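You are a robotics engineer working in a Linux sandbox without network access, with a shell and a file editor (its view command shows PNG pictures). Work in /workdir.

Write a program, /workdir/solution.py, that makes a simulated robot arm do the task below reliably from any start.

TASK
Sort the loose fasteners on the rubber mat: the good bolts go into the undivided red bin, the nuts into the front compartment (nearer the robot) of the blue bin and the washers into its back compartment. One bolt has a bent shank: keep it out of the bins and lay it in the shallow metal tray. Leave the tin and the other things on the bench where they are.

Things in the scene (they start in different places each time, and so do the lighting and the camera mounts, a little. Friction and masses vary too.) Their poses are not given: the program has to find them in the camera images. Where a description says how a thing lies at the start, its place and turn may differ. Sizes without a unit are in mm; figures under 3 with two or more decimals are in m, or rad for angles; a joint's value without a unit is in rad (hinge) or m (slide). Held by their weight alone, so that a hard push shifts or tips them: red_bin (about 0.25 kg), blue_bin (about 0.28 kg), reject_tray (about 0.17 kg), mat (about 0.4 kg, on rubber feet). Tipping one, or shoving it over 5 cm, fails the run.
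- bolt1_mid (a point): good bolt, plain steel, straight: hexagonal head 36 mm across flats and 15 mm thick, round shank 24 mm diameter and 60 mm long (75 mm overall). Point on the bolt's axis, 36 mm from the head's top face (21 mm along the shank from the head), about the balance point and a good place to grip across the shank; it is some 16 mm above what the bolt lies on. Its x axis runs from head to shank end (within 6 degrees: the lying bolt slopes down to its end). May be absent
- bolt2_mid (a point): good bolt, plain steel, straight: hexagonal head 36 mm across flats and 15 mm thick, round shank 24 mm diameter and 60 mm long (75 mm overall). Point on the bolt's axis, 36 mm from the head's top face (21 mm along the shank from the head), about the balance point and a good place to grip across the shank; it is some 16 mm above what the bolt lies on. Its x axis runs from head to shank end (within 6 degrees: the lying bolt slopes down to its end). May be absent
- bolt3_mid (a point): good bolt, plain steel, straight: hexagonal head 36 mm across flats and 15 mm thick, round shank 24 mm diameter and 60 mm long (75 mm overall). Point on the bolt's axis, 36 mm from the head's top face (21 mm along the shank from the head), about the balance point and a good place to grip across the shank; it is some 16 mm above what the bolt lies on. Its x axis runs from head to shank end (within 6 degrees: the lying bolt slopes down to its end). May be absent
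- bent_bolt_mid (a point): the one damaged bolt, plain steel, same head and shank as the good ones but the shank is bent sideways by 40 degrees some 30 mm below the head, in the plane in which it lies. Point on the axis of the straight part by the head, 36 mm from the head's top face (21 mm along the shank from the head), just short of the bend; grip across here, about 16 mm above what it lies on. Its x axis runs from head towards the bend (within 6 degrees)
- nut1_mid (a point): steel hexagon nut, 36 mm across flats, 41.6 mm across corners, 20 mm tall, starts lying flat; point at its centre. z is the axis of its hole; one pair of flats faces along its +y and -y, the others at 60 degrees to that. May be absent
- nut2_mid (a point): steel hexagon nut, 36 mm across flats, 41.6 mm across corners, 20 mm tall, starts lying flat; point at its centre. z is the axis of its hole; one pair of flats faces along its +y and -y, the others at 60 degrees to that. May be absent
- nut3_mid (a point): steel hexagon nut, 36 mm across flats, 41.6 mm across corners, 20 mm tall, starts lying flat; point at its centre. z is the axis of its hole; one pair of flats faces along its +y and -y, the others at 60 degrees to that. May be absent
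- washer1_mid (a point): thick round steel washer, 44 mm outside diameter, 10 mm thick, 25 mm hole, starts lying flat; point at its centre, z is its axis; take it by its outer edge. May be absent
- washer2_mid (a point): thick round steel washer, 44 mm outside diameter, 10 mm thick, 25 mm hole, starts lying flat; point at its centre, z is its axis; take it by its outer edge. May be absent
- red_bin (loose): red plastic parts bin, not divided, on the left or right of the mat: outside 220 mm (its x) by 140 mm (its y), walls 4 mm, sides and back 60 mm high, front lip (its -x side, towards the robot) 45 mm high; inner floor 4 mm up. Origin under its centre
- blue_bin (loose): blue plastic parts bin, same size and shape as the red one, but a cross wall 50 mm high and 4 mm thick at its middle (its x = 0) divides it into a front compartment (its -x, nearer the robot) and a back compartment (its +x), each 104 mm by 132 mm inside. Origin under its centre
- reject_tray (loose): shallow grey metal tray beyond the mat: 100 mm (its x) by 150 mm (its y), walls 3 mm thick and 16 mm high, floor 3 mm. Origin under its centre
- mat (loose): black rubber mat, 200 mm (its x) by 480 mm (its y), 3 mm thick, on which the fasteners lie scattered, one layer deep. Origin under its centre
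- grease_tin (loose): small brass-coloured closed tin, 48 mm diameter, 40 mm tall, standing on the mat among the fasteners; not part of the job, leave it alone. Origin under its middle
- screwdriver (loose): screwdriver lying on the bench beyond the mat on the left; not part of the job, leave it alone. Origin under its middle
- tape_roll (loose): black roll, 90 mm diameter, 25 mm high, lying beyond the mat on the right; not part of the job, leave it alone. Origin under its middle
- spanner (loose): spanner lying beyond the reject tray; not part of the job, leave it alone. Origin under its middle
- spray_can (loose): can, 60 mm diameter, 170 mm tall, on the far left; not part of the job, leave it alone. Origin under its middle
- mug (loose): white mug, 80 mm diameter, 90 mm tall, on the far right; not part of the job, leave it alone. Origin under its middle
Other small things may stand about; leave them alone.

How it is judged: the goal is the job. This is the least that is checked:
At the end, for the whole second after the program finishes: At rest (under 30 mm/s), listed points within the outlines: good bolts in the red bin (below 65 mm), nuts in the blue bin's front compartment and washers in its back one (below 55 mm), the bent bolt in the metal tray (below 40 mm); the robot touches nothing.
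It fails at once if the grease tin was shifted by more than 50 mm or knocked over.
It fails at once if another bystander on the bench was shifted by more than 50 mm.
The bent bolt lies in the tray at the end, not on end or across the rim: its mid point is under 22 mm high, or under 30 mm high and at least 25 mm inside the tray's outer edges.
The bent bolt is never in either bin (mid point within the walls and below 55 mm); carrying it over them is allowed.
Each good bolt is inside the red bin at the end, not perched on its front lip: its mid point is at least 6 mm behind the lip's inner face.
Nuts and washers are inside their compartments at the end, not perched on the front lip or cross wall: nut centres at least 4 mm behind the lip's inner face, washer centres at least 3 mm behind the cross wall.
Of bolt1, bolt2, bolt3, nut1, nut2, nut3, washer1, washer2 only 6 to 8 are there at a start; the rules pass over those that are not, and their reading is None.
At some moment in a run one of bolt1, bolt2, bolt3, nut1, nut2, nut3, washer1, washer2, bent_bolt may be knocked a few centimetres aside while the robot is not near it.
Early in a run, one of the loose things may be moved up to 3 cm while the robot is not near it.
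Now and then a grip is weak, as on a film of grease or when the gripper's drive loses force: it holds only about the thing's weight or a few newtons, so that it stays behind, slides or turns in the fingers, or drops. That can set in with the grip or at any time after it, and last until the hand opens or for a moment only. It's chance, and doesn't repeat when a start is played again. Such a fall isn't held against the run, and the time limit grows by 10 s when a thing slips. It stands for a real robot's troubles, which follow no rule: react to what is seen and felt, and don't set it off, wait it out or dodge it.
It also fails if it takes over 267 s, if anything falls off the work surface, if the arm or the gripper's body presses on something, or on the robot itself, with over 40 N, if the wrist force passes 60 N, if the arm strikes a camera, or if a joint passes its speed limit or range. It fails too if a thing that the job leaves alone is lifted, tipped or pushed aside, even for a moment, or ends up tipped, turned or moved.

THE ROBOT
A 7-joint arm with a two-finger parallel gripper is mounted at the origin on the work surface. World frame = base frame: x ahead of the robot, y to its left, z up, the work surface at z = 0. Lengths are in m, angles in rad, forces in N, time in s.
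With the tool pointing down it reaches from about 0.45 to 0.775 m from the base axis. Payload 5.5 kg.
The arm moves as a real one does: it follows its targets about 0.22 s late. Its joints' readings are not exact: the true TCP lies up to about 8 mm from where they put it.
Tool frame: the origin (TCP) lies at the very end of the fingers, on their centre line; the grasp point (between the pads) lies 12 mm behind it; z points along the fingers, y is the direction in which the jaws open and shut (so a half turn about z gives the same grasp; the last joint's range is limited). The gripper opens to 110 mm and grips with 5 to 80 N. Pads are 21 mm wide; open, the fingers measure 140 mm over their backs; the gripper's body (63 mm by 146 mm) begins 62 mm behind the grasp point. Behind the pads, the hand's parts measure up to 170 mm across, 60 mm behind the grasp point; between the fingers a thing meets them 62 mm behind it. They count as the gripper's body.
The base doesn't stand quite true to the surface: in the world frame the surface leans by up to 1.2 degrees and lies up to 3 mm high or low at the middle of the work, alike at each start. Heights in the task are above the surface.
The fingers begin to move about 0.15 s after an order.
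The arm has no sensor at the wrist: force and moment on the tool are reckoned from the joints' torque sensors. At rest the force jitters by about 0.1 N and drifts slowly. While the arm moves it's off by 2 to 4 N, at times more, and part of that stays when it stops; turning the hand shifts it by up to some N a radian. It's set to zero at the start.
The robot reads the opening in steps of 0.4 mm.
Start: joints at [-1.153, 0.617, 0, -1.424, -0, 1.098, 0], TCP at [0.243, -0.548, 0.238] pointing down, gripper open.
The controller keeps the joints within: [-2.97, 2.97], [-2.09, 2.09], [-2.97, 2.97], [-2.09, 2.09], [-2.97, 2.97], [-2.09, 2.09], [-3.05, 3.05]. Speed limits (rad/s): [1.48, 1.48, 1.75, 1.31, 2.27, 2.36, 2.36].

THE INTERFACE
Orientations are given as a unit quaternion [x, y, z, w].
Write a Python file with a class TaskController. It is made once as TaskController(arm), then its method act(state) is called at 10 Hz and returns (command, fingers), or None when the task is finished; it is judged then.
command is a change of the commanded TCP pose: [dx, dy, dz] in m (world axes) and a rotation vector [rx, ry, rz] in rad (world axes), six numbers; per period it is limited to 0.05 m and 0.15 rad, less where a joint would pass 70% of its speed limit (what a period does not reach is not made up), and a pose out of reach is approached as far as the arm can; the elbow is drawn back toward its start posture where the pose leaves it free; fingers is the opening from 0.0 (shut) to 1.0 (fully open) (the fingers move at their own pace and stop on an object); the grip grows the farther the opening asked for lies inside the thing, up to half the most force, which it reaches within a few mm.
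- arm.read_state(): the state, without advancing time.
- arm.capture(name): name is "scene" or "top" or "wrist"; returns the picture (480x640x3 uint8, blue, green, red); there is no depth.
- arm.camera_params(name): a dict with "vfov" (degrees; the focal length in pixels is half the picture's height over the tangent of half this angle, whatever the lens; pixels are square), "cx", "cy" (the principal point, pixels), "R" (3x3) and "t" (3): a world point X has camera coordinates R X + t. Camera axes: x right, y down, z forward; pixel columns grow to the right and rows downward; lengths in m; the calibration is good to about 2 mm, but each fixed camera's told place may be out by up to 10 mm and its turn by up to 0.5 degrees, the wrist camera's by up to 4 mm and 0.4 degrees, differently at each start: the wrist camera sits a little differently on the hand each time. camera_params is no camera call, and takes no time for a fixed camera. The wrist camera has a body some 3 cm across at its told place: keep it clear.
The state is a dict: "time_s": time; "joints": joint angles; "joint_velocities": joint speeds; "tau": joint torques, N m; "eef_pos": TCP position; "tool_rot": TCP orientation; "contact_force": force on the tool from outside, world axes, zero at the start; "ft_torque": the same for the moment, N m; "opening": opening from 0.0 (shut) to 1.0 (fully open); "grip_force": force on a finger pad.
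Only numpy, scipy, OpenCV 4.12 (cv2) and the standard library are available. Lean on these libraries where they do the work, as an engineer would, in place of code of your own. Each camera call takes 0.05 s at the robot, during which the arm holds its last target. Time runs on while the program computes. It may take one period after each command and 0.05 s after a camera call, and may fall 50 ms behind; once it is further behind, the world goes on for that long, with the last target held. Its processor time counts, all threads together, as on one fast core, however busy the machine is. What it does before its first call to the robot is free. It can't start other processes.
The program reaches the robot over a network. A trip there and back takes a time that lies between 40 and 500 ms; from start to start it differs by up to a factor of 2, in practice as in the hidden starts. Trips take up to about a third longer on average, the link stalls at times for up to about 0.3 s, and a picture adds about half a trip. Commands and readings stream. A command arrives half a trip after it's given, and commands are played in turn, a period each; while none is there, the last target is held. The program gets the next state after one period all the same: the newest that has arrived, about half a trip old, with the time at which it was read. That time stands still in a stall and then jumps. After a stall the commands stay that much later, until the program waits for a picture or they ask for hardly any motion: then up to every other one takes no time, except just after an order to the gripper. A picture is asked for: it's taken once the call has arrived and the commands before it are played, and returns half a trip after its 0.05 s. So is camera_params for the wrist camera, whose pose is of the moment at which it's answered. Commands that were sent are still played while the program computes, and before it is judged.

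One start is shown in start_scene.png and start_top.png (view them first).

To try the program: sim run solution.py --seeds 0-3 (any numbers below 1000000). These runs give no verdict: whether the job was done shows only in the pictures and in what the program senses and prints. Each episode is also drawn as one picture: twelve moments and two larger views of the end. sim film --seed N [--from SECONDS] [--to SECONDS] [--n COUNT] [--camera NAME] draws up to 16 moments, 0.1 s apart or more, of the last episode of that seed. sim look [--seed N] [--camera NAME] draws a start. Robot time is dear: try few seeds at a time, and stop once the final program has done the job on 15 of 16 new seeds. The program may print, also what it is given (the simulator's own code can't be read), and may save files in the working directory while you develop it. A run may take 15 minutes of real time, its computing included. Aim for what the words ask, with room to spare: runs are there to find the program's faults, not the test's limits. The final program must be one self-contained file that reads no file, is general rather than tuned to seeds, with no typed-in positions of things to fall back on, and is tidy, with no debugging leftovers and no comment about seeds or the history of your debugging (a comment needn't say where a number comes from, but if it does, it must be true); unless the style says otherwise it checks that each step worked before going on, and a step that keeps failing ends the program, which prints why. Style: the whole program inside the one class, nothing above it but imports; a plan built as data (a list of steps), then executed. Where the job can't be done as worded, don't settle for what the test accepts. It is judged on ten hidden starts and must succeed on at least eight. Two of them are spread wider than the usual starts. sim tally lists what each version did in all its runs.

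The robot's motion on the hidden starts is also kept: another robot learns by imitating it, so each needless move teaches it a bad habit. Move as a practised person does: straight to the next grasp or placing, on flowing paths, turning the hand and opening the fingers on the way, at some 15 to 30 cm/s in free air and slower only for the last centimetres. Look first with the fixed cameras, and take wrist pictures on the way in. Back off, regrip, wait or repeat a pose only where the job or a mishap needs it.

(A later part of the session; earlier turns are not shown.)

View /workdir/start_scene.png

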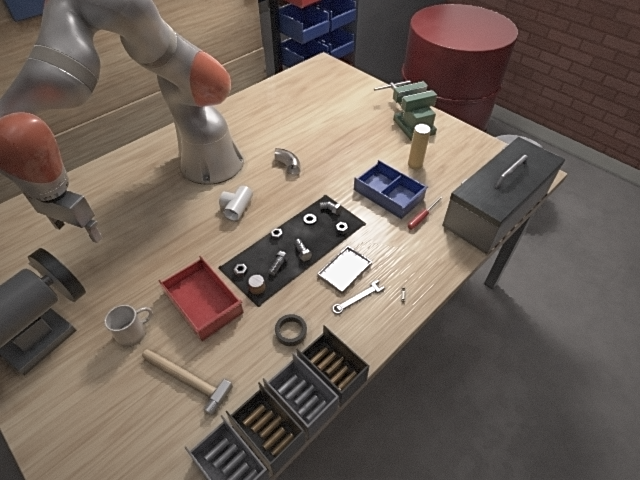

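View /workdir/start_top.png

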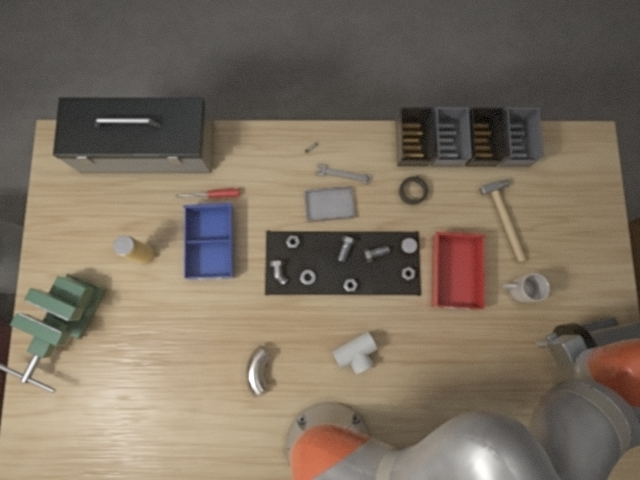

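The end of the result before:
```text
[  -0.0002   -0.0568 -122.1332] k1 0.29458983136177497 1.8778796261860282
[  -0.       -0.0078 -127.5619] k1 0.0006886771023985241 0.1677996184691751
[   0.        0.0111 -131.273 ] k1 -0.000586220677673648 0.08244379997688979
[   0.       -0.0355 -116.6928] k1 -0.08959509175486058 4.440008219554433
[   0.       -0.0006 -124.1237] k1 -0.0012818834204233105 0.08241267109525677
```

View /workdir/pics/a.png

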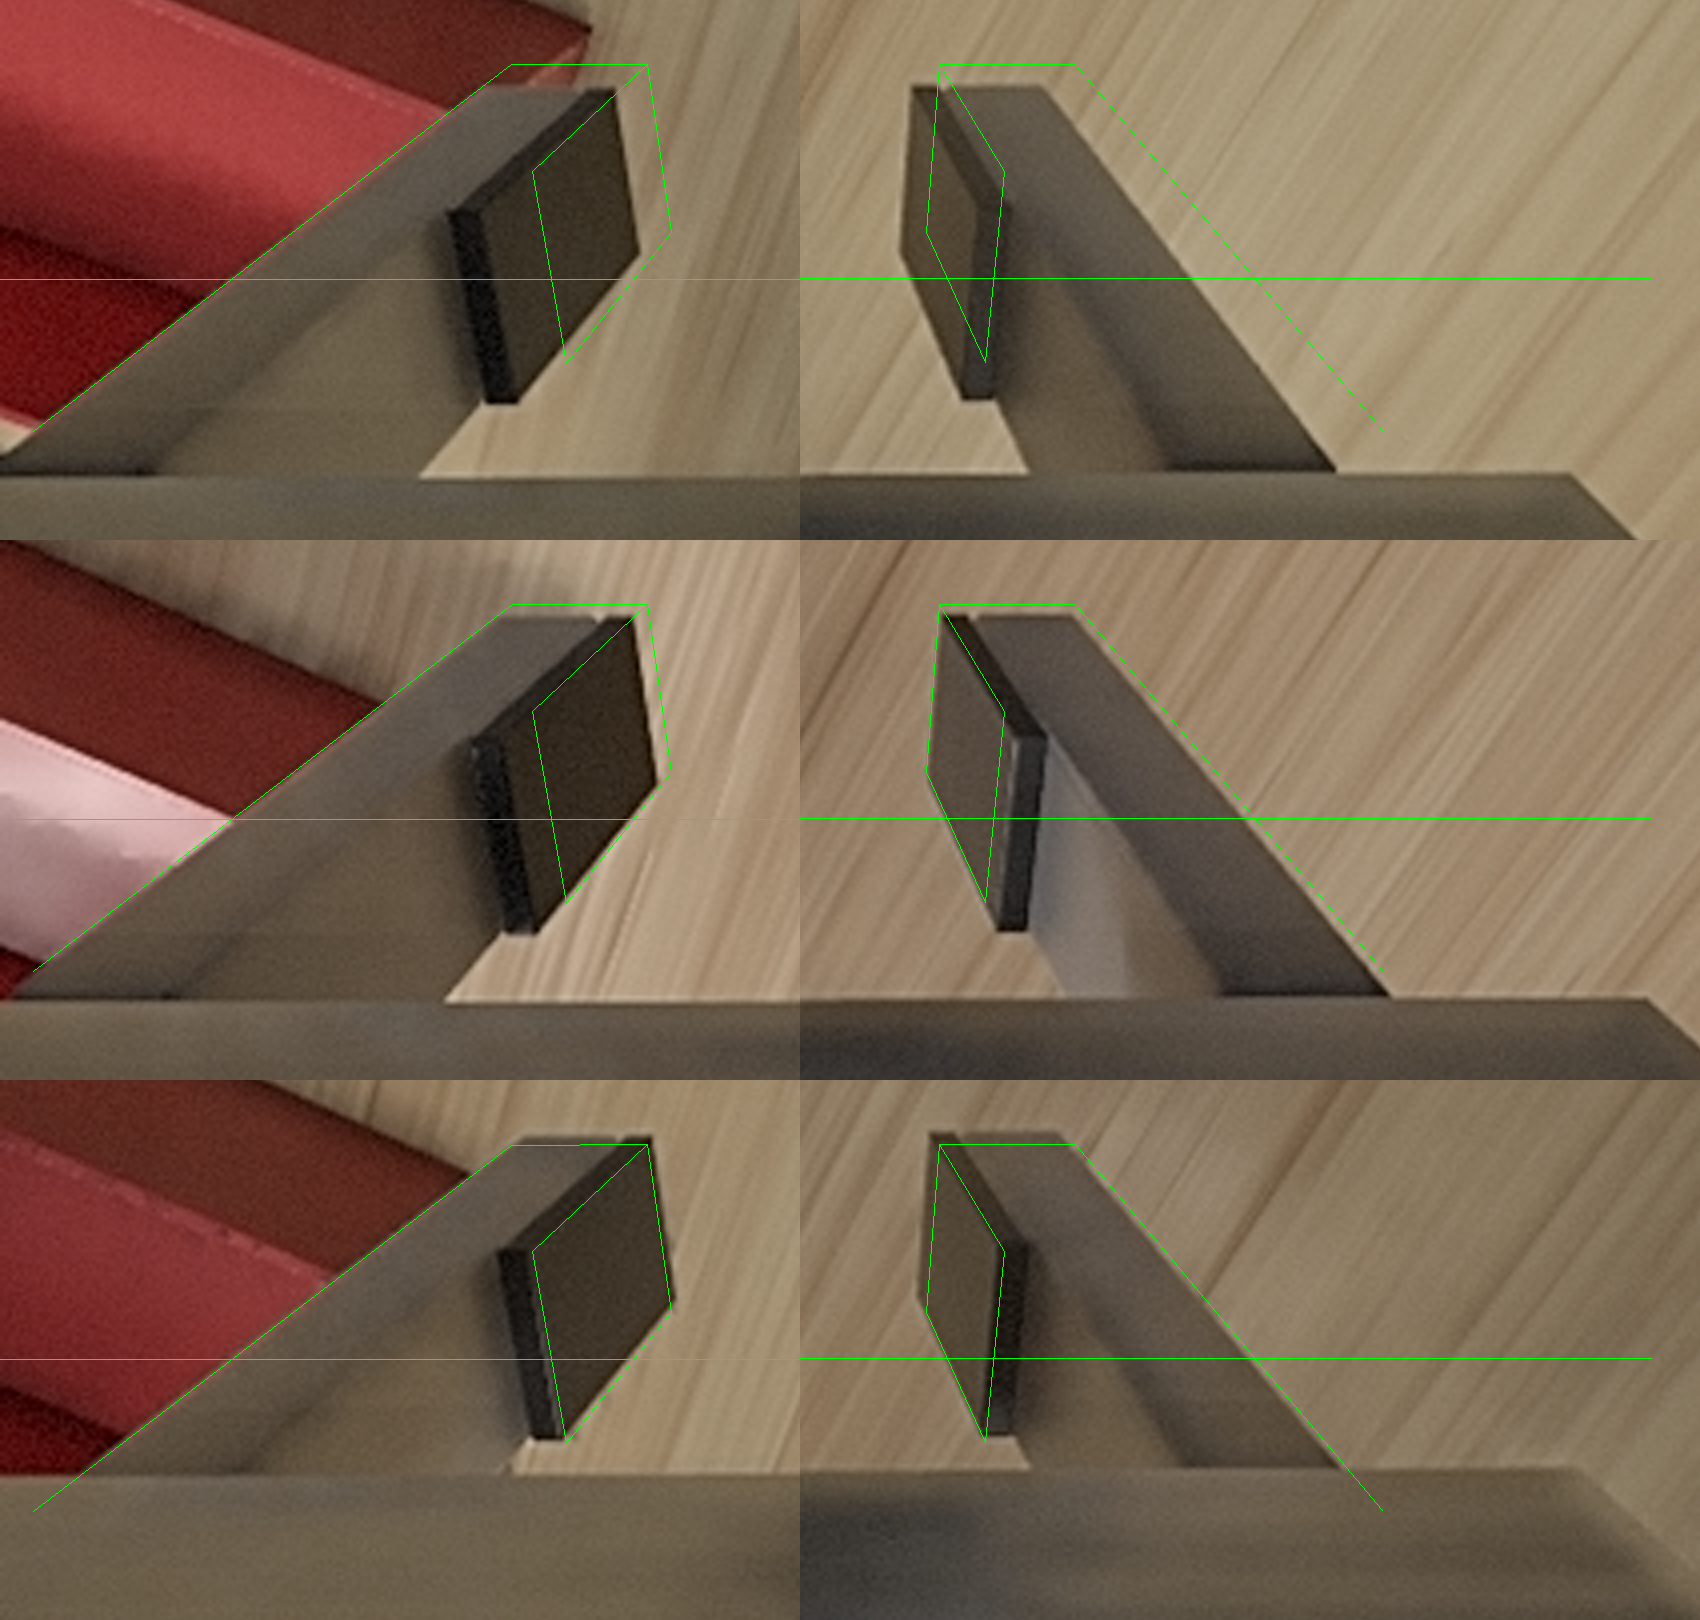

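```bash
cd /workdir; cat > dev/vis.py <<'E'
import cv2
import numpy as np
from scipy.optimize import least_squares
from scipy.spatial.transform import Rotation


class TaskController:
    CELL = 0.002          # pixel size of the maps in which parts are matched
    HALF = 30             # half size of a part template, in cells
    MAT = 0.003
    BOXES = {"mat": (0.200, 0.480, 0.003), "red": (0.220, 0.140, 0.060),
             "blue": (0.220, 0.140, 0.060), "tray": (0.100, 0.150, 0.016)}

    def __init__(self, arm):
        cv2.setNumThreads(1)
        self.models = self.make_models()
        self.bank = self.make_templates()

    # ---------------------------------------------------------------- geometry

    @staticmethod
    def circle(radius, count):
        angle = np.arange(count) * 2 * np.pi / count
        return radius * np.column_stack([np.cos(angle), np.sin(angle)])

    @staticmethod
    def cuboid(xs, ys, zs):
        return np.array([(x, y, z) for x in xs for y in ys for z in zs], float)

    @staticmethod
    def placed(points, pose):
        """Points of a model, moved to the pose (x, y, z, yaw)."""
        c, s = np.cos(pose[3]), np.sin(pose[3])
        return points @ np.array([[c, s, 0], [-s, c, 0], [0, 0, 1]]) + pose[:3]

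    def make_models(self):
        def disc(radius, count, z):
            return np.column_stack([self.circle(radius, count), np.full(count, z)])

        def rod(start, heading, length, radius, count):
            ring = self.circle(radius, count)
            points = np.vstack([np.column_stack([np.full(count, x), ring]) for x in (0, length)])
            points = self.placed(points, (start, 0, 0.0162, heading))
            points[:, 2] -= 0.1 * points[:, 0]
            return points

        head = rod(-0.033, 0, 0.015, 0.0205, 6)
        models = {
            "nut": dict(kind="nut", solids=[disc(0.0203, 6, 0.019)], hole=disc(0.0115, 6, 0.019), turn=60),
            "washer": dict(kind="washer", solids=[disc(0.022, 24, 0.010)], hole=disc(0.0125, 24, 0.010), turn=10),
            "tin": dict(kind="tin", solids=[disc(0.024, 24, 0.040)], turn=10),
            "bolt": dict(kind="bolt", solids=[head, rod(-0.018, 0, 0.060, 0.012, 16)], turn=360)}
        for name, bend in (("bent left", 40), ("bent right", -40)):
            models[name] = dict(kind="bent", turn=360, solids=[
                head, rod(-0.018, 0, 0.033, 0.012, 16), rod(0.012, np.radians(bend), 0.030, 0.012, 16)])
        for name, (length, width, height) in self.BOXES.items():
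            models[name] = dict(solids=[self.cuboid((-length / 2, length / 2), (-width / 2, width / 2), (0, height))])
        return models

    def make_templates(self):
        labels, shapes, supports = [], [], []
        size = 2 * self.HALF + 1
        for name, model in self.models.items():
            for yaw in np.radians(np.arange(0, model.get("turn", 0), 10)):
                fine = np.zeros((4 * size, 4 * size), np.uint8)
                for solid in model["solids"] + [model.get("hole")]:
                    if solid is model.get("hole"):
                        support = cv2.resize(cv2.dilate(fine, cv2.getStructuringElement(cv2.MORPH_ELLIPSE, (33, 33))), (size, size)) > 0
                    if solid is not None:
                        cells = self.placed(solid, (0, 0, 0, yaw))[:, 1::-1] * 4 / self.CELL + 2 * size - 0.5
                        cv2.fillConvexPoly(fine, cv2.convexHull(np.int32(np.round(cells))), 0 if solid is model.get("hole") else 1)
                shape = cv2.GaussianBlur(cv2.resize(np.float32(fine), (size, size), interpolation=cv2.INTER_AREA), (0, 0), 1.0)
                shape = (shape - shape[support].mean()) * support
                labels.append((name, yaw))
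                shapes.append(shape.ravel() / np.linalg.norm(shape))
                supports.append(support.ravel())
        return labels, np.float32(shapes).T, np.float32(supports).T

    # ------------------------------------------------------------------ vision

    @staticmethod
    def lens(params):
        focal = 240 / np.tan(np.radians(params["vfov"] / 2))
        return np.array([[focal, 0, params["cx"]], [0, focal, params["cy"]], [0, 0, 1]])

    @staticmethod
    def project(camera, points):
        pixels = points @ camera[:, :3].T + camera[:, 3]
        return pixels[:, :2] / pixels[:, 2:]

    @staticmethod
    def rectify(image, camera, corner, shape, cell):
        """The picture laid on the level plane through `corner`; rows run along x, columns along y."""
        plane = np.array([[0, cell, corner[0]], [cell, 0, corner[1]], [0, 0, corner[2]], [0, 0, 1]])
        return cv2.warpPerspective(image, camera @ plane, (int(shape[1]), int(shape[0])), flags=cv2.INTER_LINEAR | cv2.WARP_INVERSE_MAP)

    def colours(self, image):
        b, g, r = cv2.split(np.float32(cv2.GaussianBlur(image, (0, 0), 0.7)))
        high, low = np.maximum(np.maximum(b, g), r) + 1, np.minimum(np.minimum(b, g), r)
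        saturation = (high - low) / high
        tone = np.median(high[::8, ::8])
        return dict(high=high, saturation=saturation, red=np.clip(((r - g) / high - 0.25) * 6, 0, 1), blue=np.clip(((b - r) / high - 0.08) * 6, 0, 1))

    def match_parts(self, steel, corner):
        labels, shapes, supports = self.bank
        size = 2 * self.HALF + 1
        padded = np.pad(steel, self.HALF)
        near = cv2.blur(steel, (17, 17))
        rows, cols = np.nonzero((near > 0.12) & (near > 0.8 * cv2.dilate(near, np.ones((13, 13)))))
        patches = np.lib.stride_tricks.sliding_window_view(padded, (size, size))[rows, cols].reshape(len(rows), size*size)
        spread = patches ** 2 @ supports - (patches @ supports) ** 2 / supports.sum(0)
        scores = patches @ shapes / np.sqrt(spread + 1)
        found = []
        print('n',len(rows),end=' ')
        while scores.size and scores.max() > 0.5:
            at, k = np.unravel_index(scores.argmax(), scores.shape)
            close = np.hypot(rows - rows[at], cols - cols[at]) < 16
            per = scores[close].max(0); alt={}
            for (n,y),v in zip(labels,per): alt[n]=max(alt.get(n,0),v)
            found.append(dict(model=labels[k][0], score=scores[at, k], alt=alt, pose=np.array(
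                [corner[0] + rows[at] * self.CELL, corner[1] + cols[at] * self.CELL, 0, labels[k][1]])))
            scores[close] = 0
        return found
E
cat > dev/t1.py <<'E'
import sys,pickle,glob,time; sys.path.insert(0,'dev')
from vis import *
c=TaskController(None)
sh,_=pickle.load(open('data/p0.pkl','rb')); p=sh[0][2]; P=c.lens(p)@np.c_[p['R'],p['t']]
A=[]
for s in range(1,31):
    im=cv2.imread(f'looks/top_{s}.png'); col=c.colours(im)
    A.append(np.uint8(np.clip(col['saturation'][130:370,90:590]*500,0,255)))
cv2.imwrite('pics/a.png',np.vstack([np.hstack(A[i:i+4]) for i in range(0,28,4)]))
A=[]
for f in sorted(glob.glob('data/p*_*.pkl')):
    sh,log=pickle.load(open(f,'rb'))
    A.append(np.hstack([np.uint8(np.clip(c.colours(sh[i][1])['saturation'][100:380]*500,0,255)) for i in (4,6,8)]))
cv2.imwrite('pics/b.png',np.vstack(A[:7]))
E
python3 dev/t1.py
```

View /workdir/pics/a.png

View /workdir/pics/b.png

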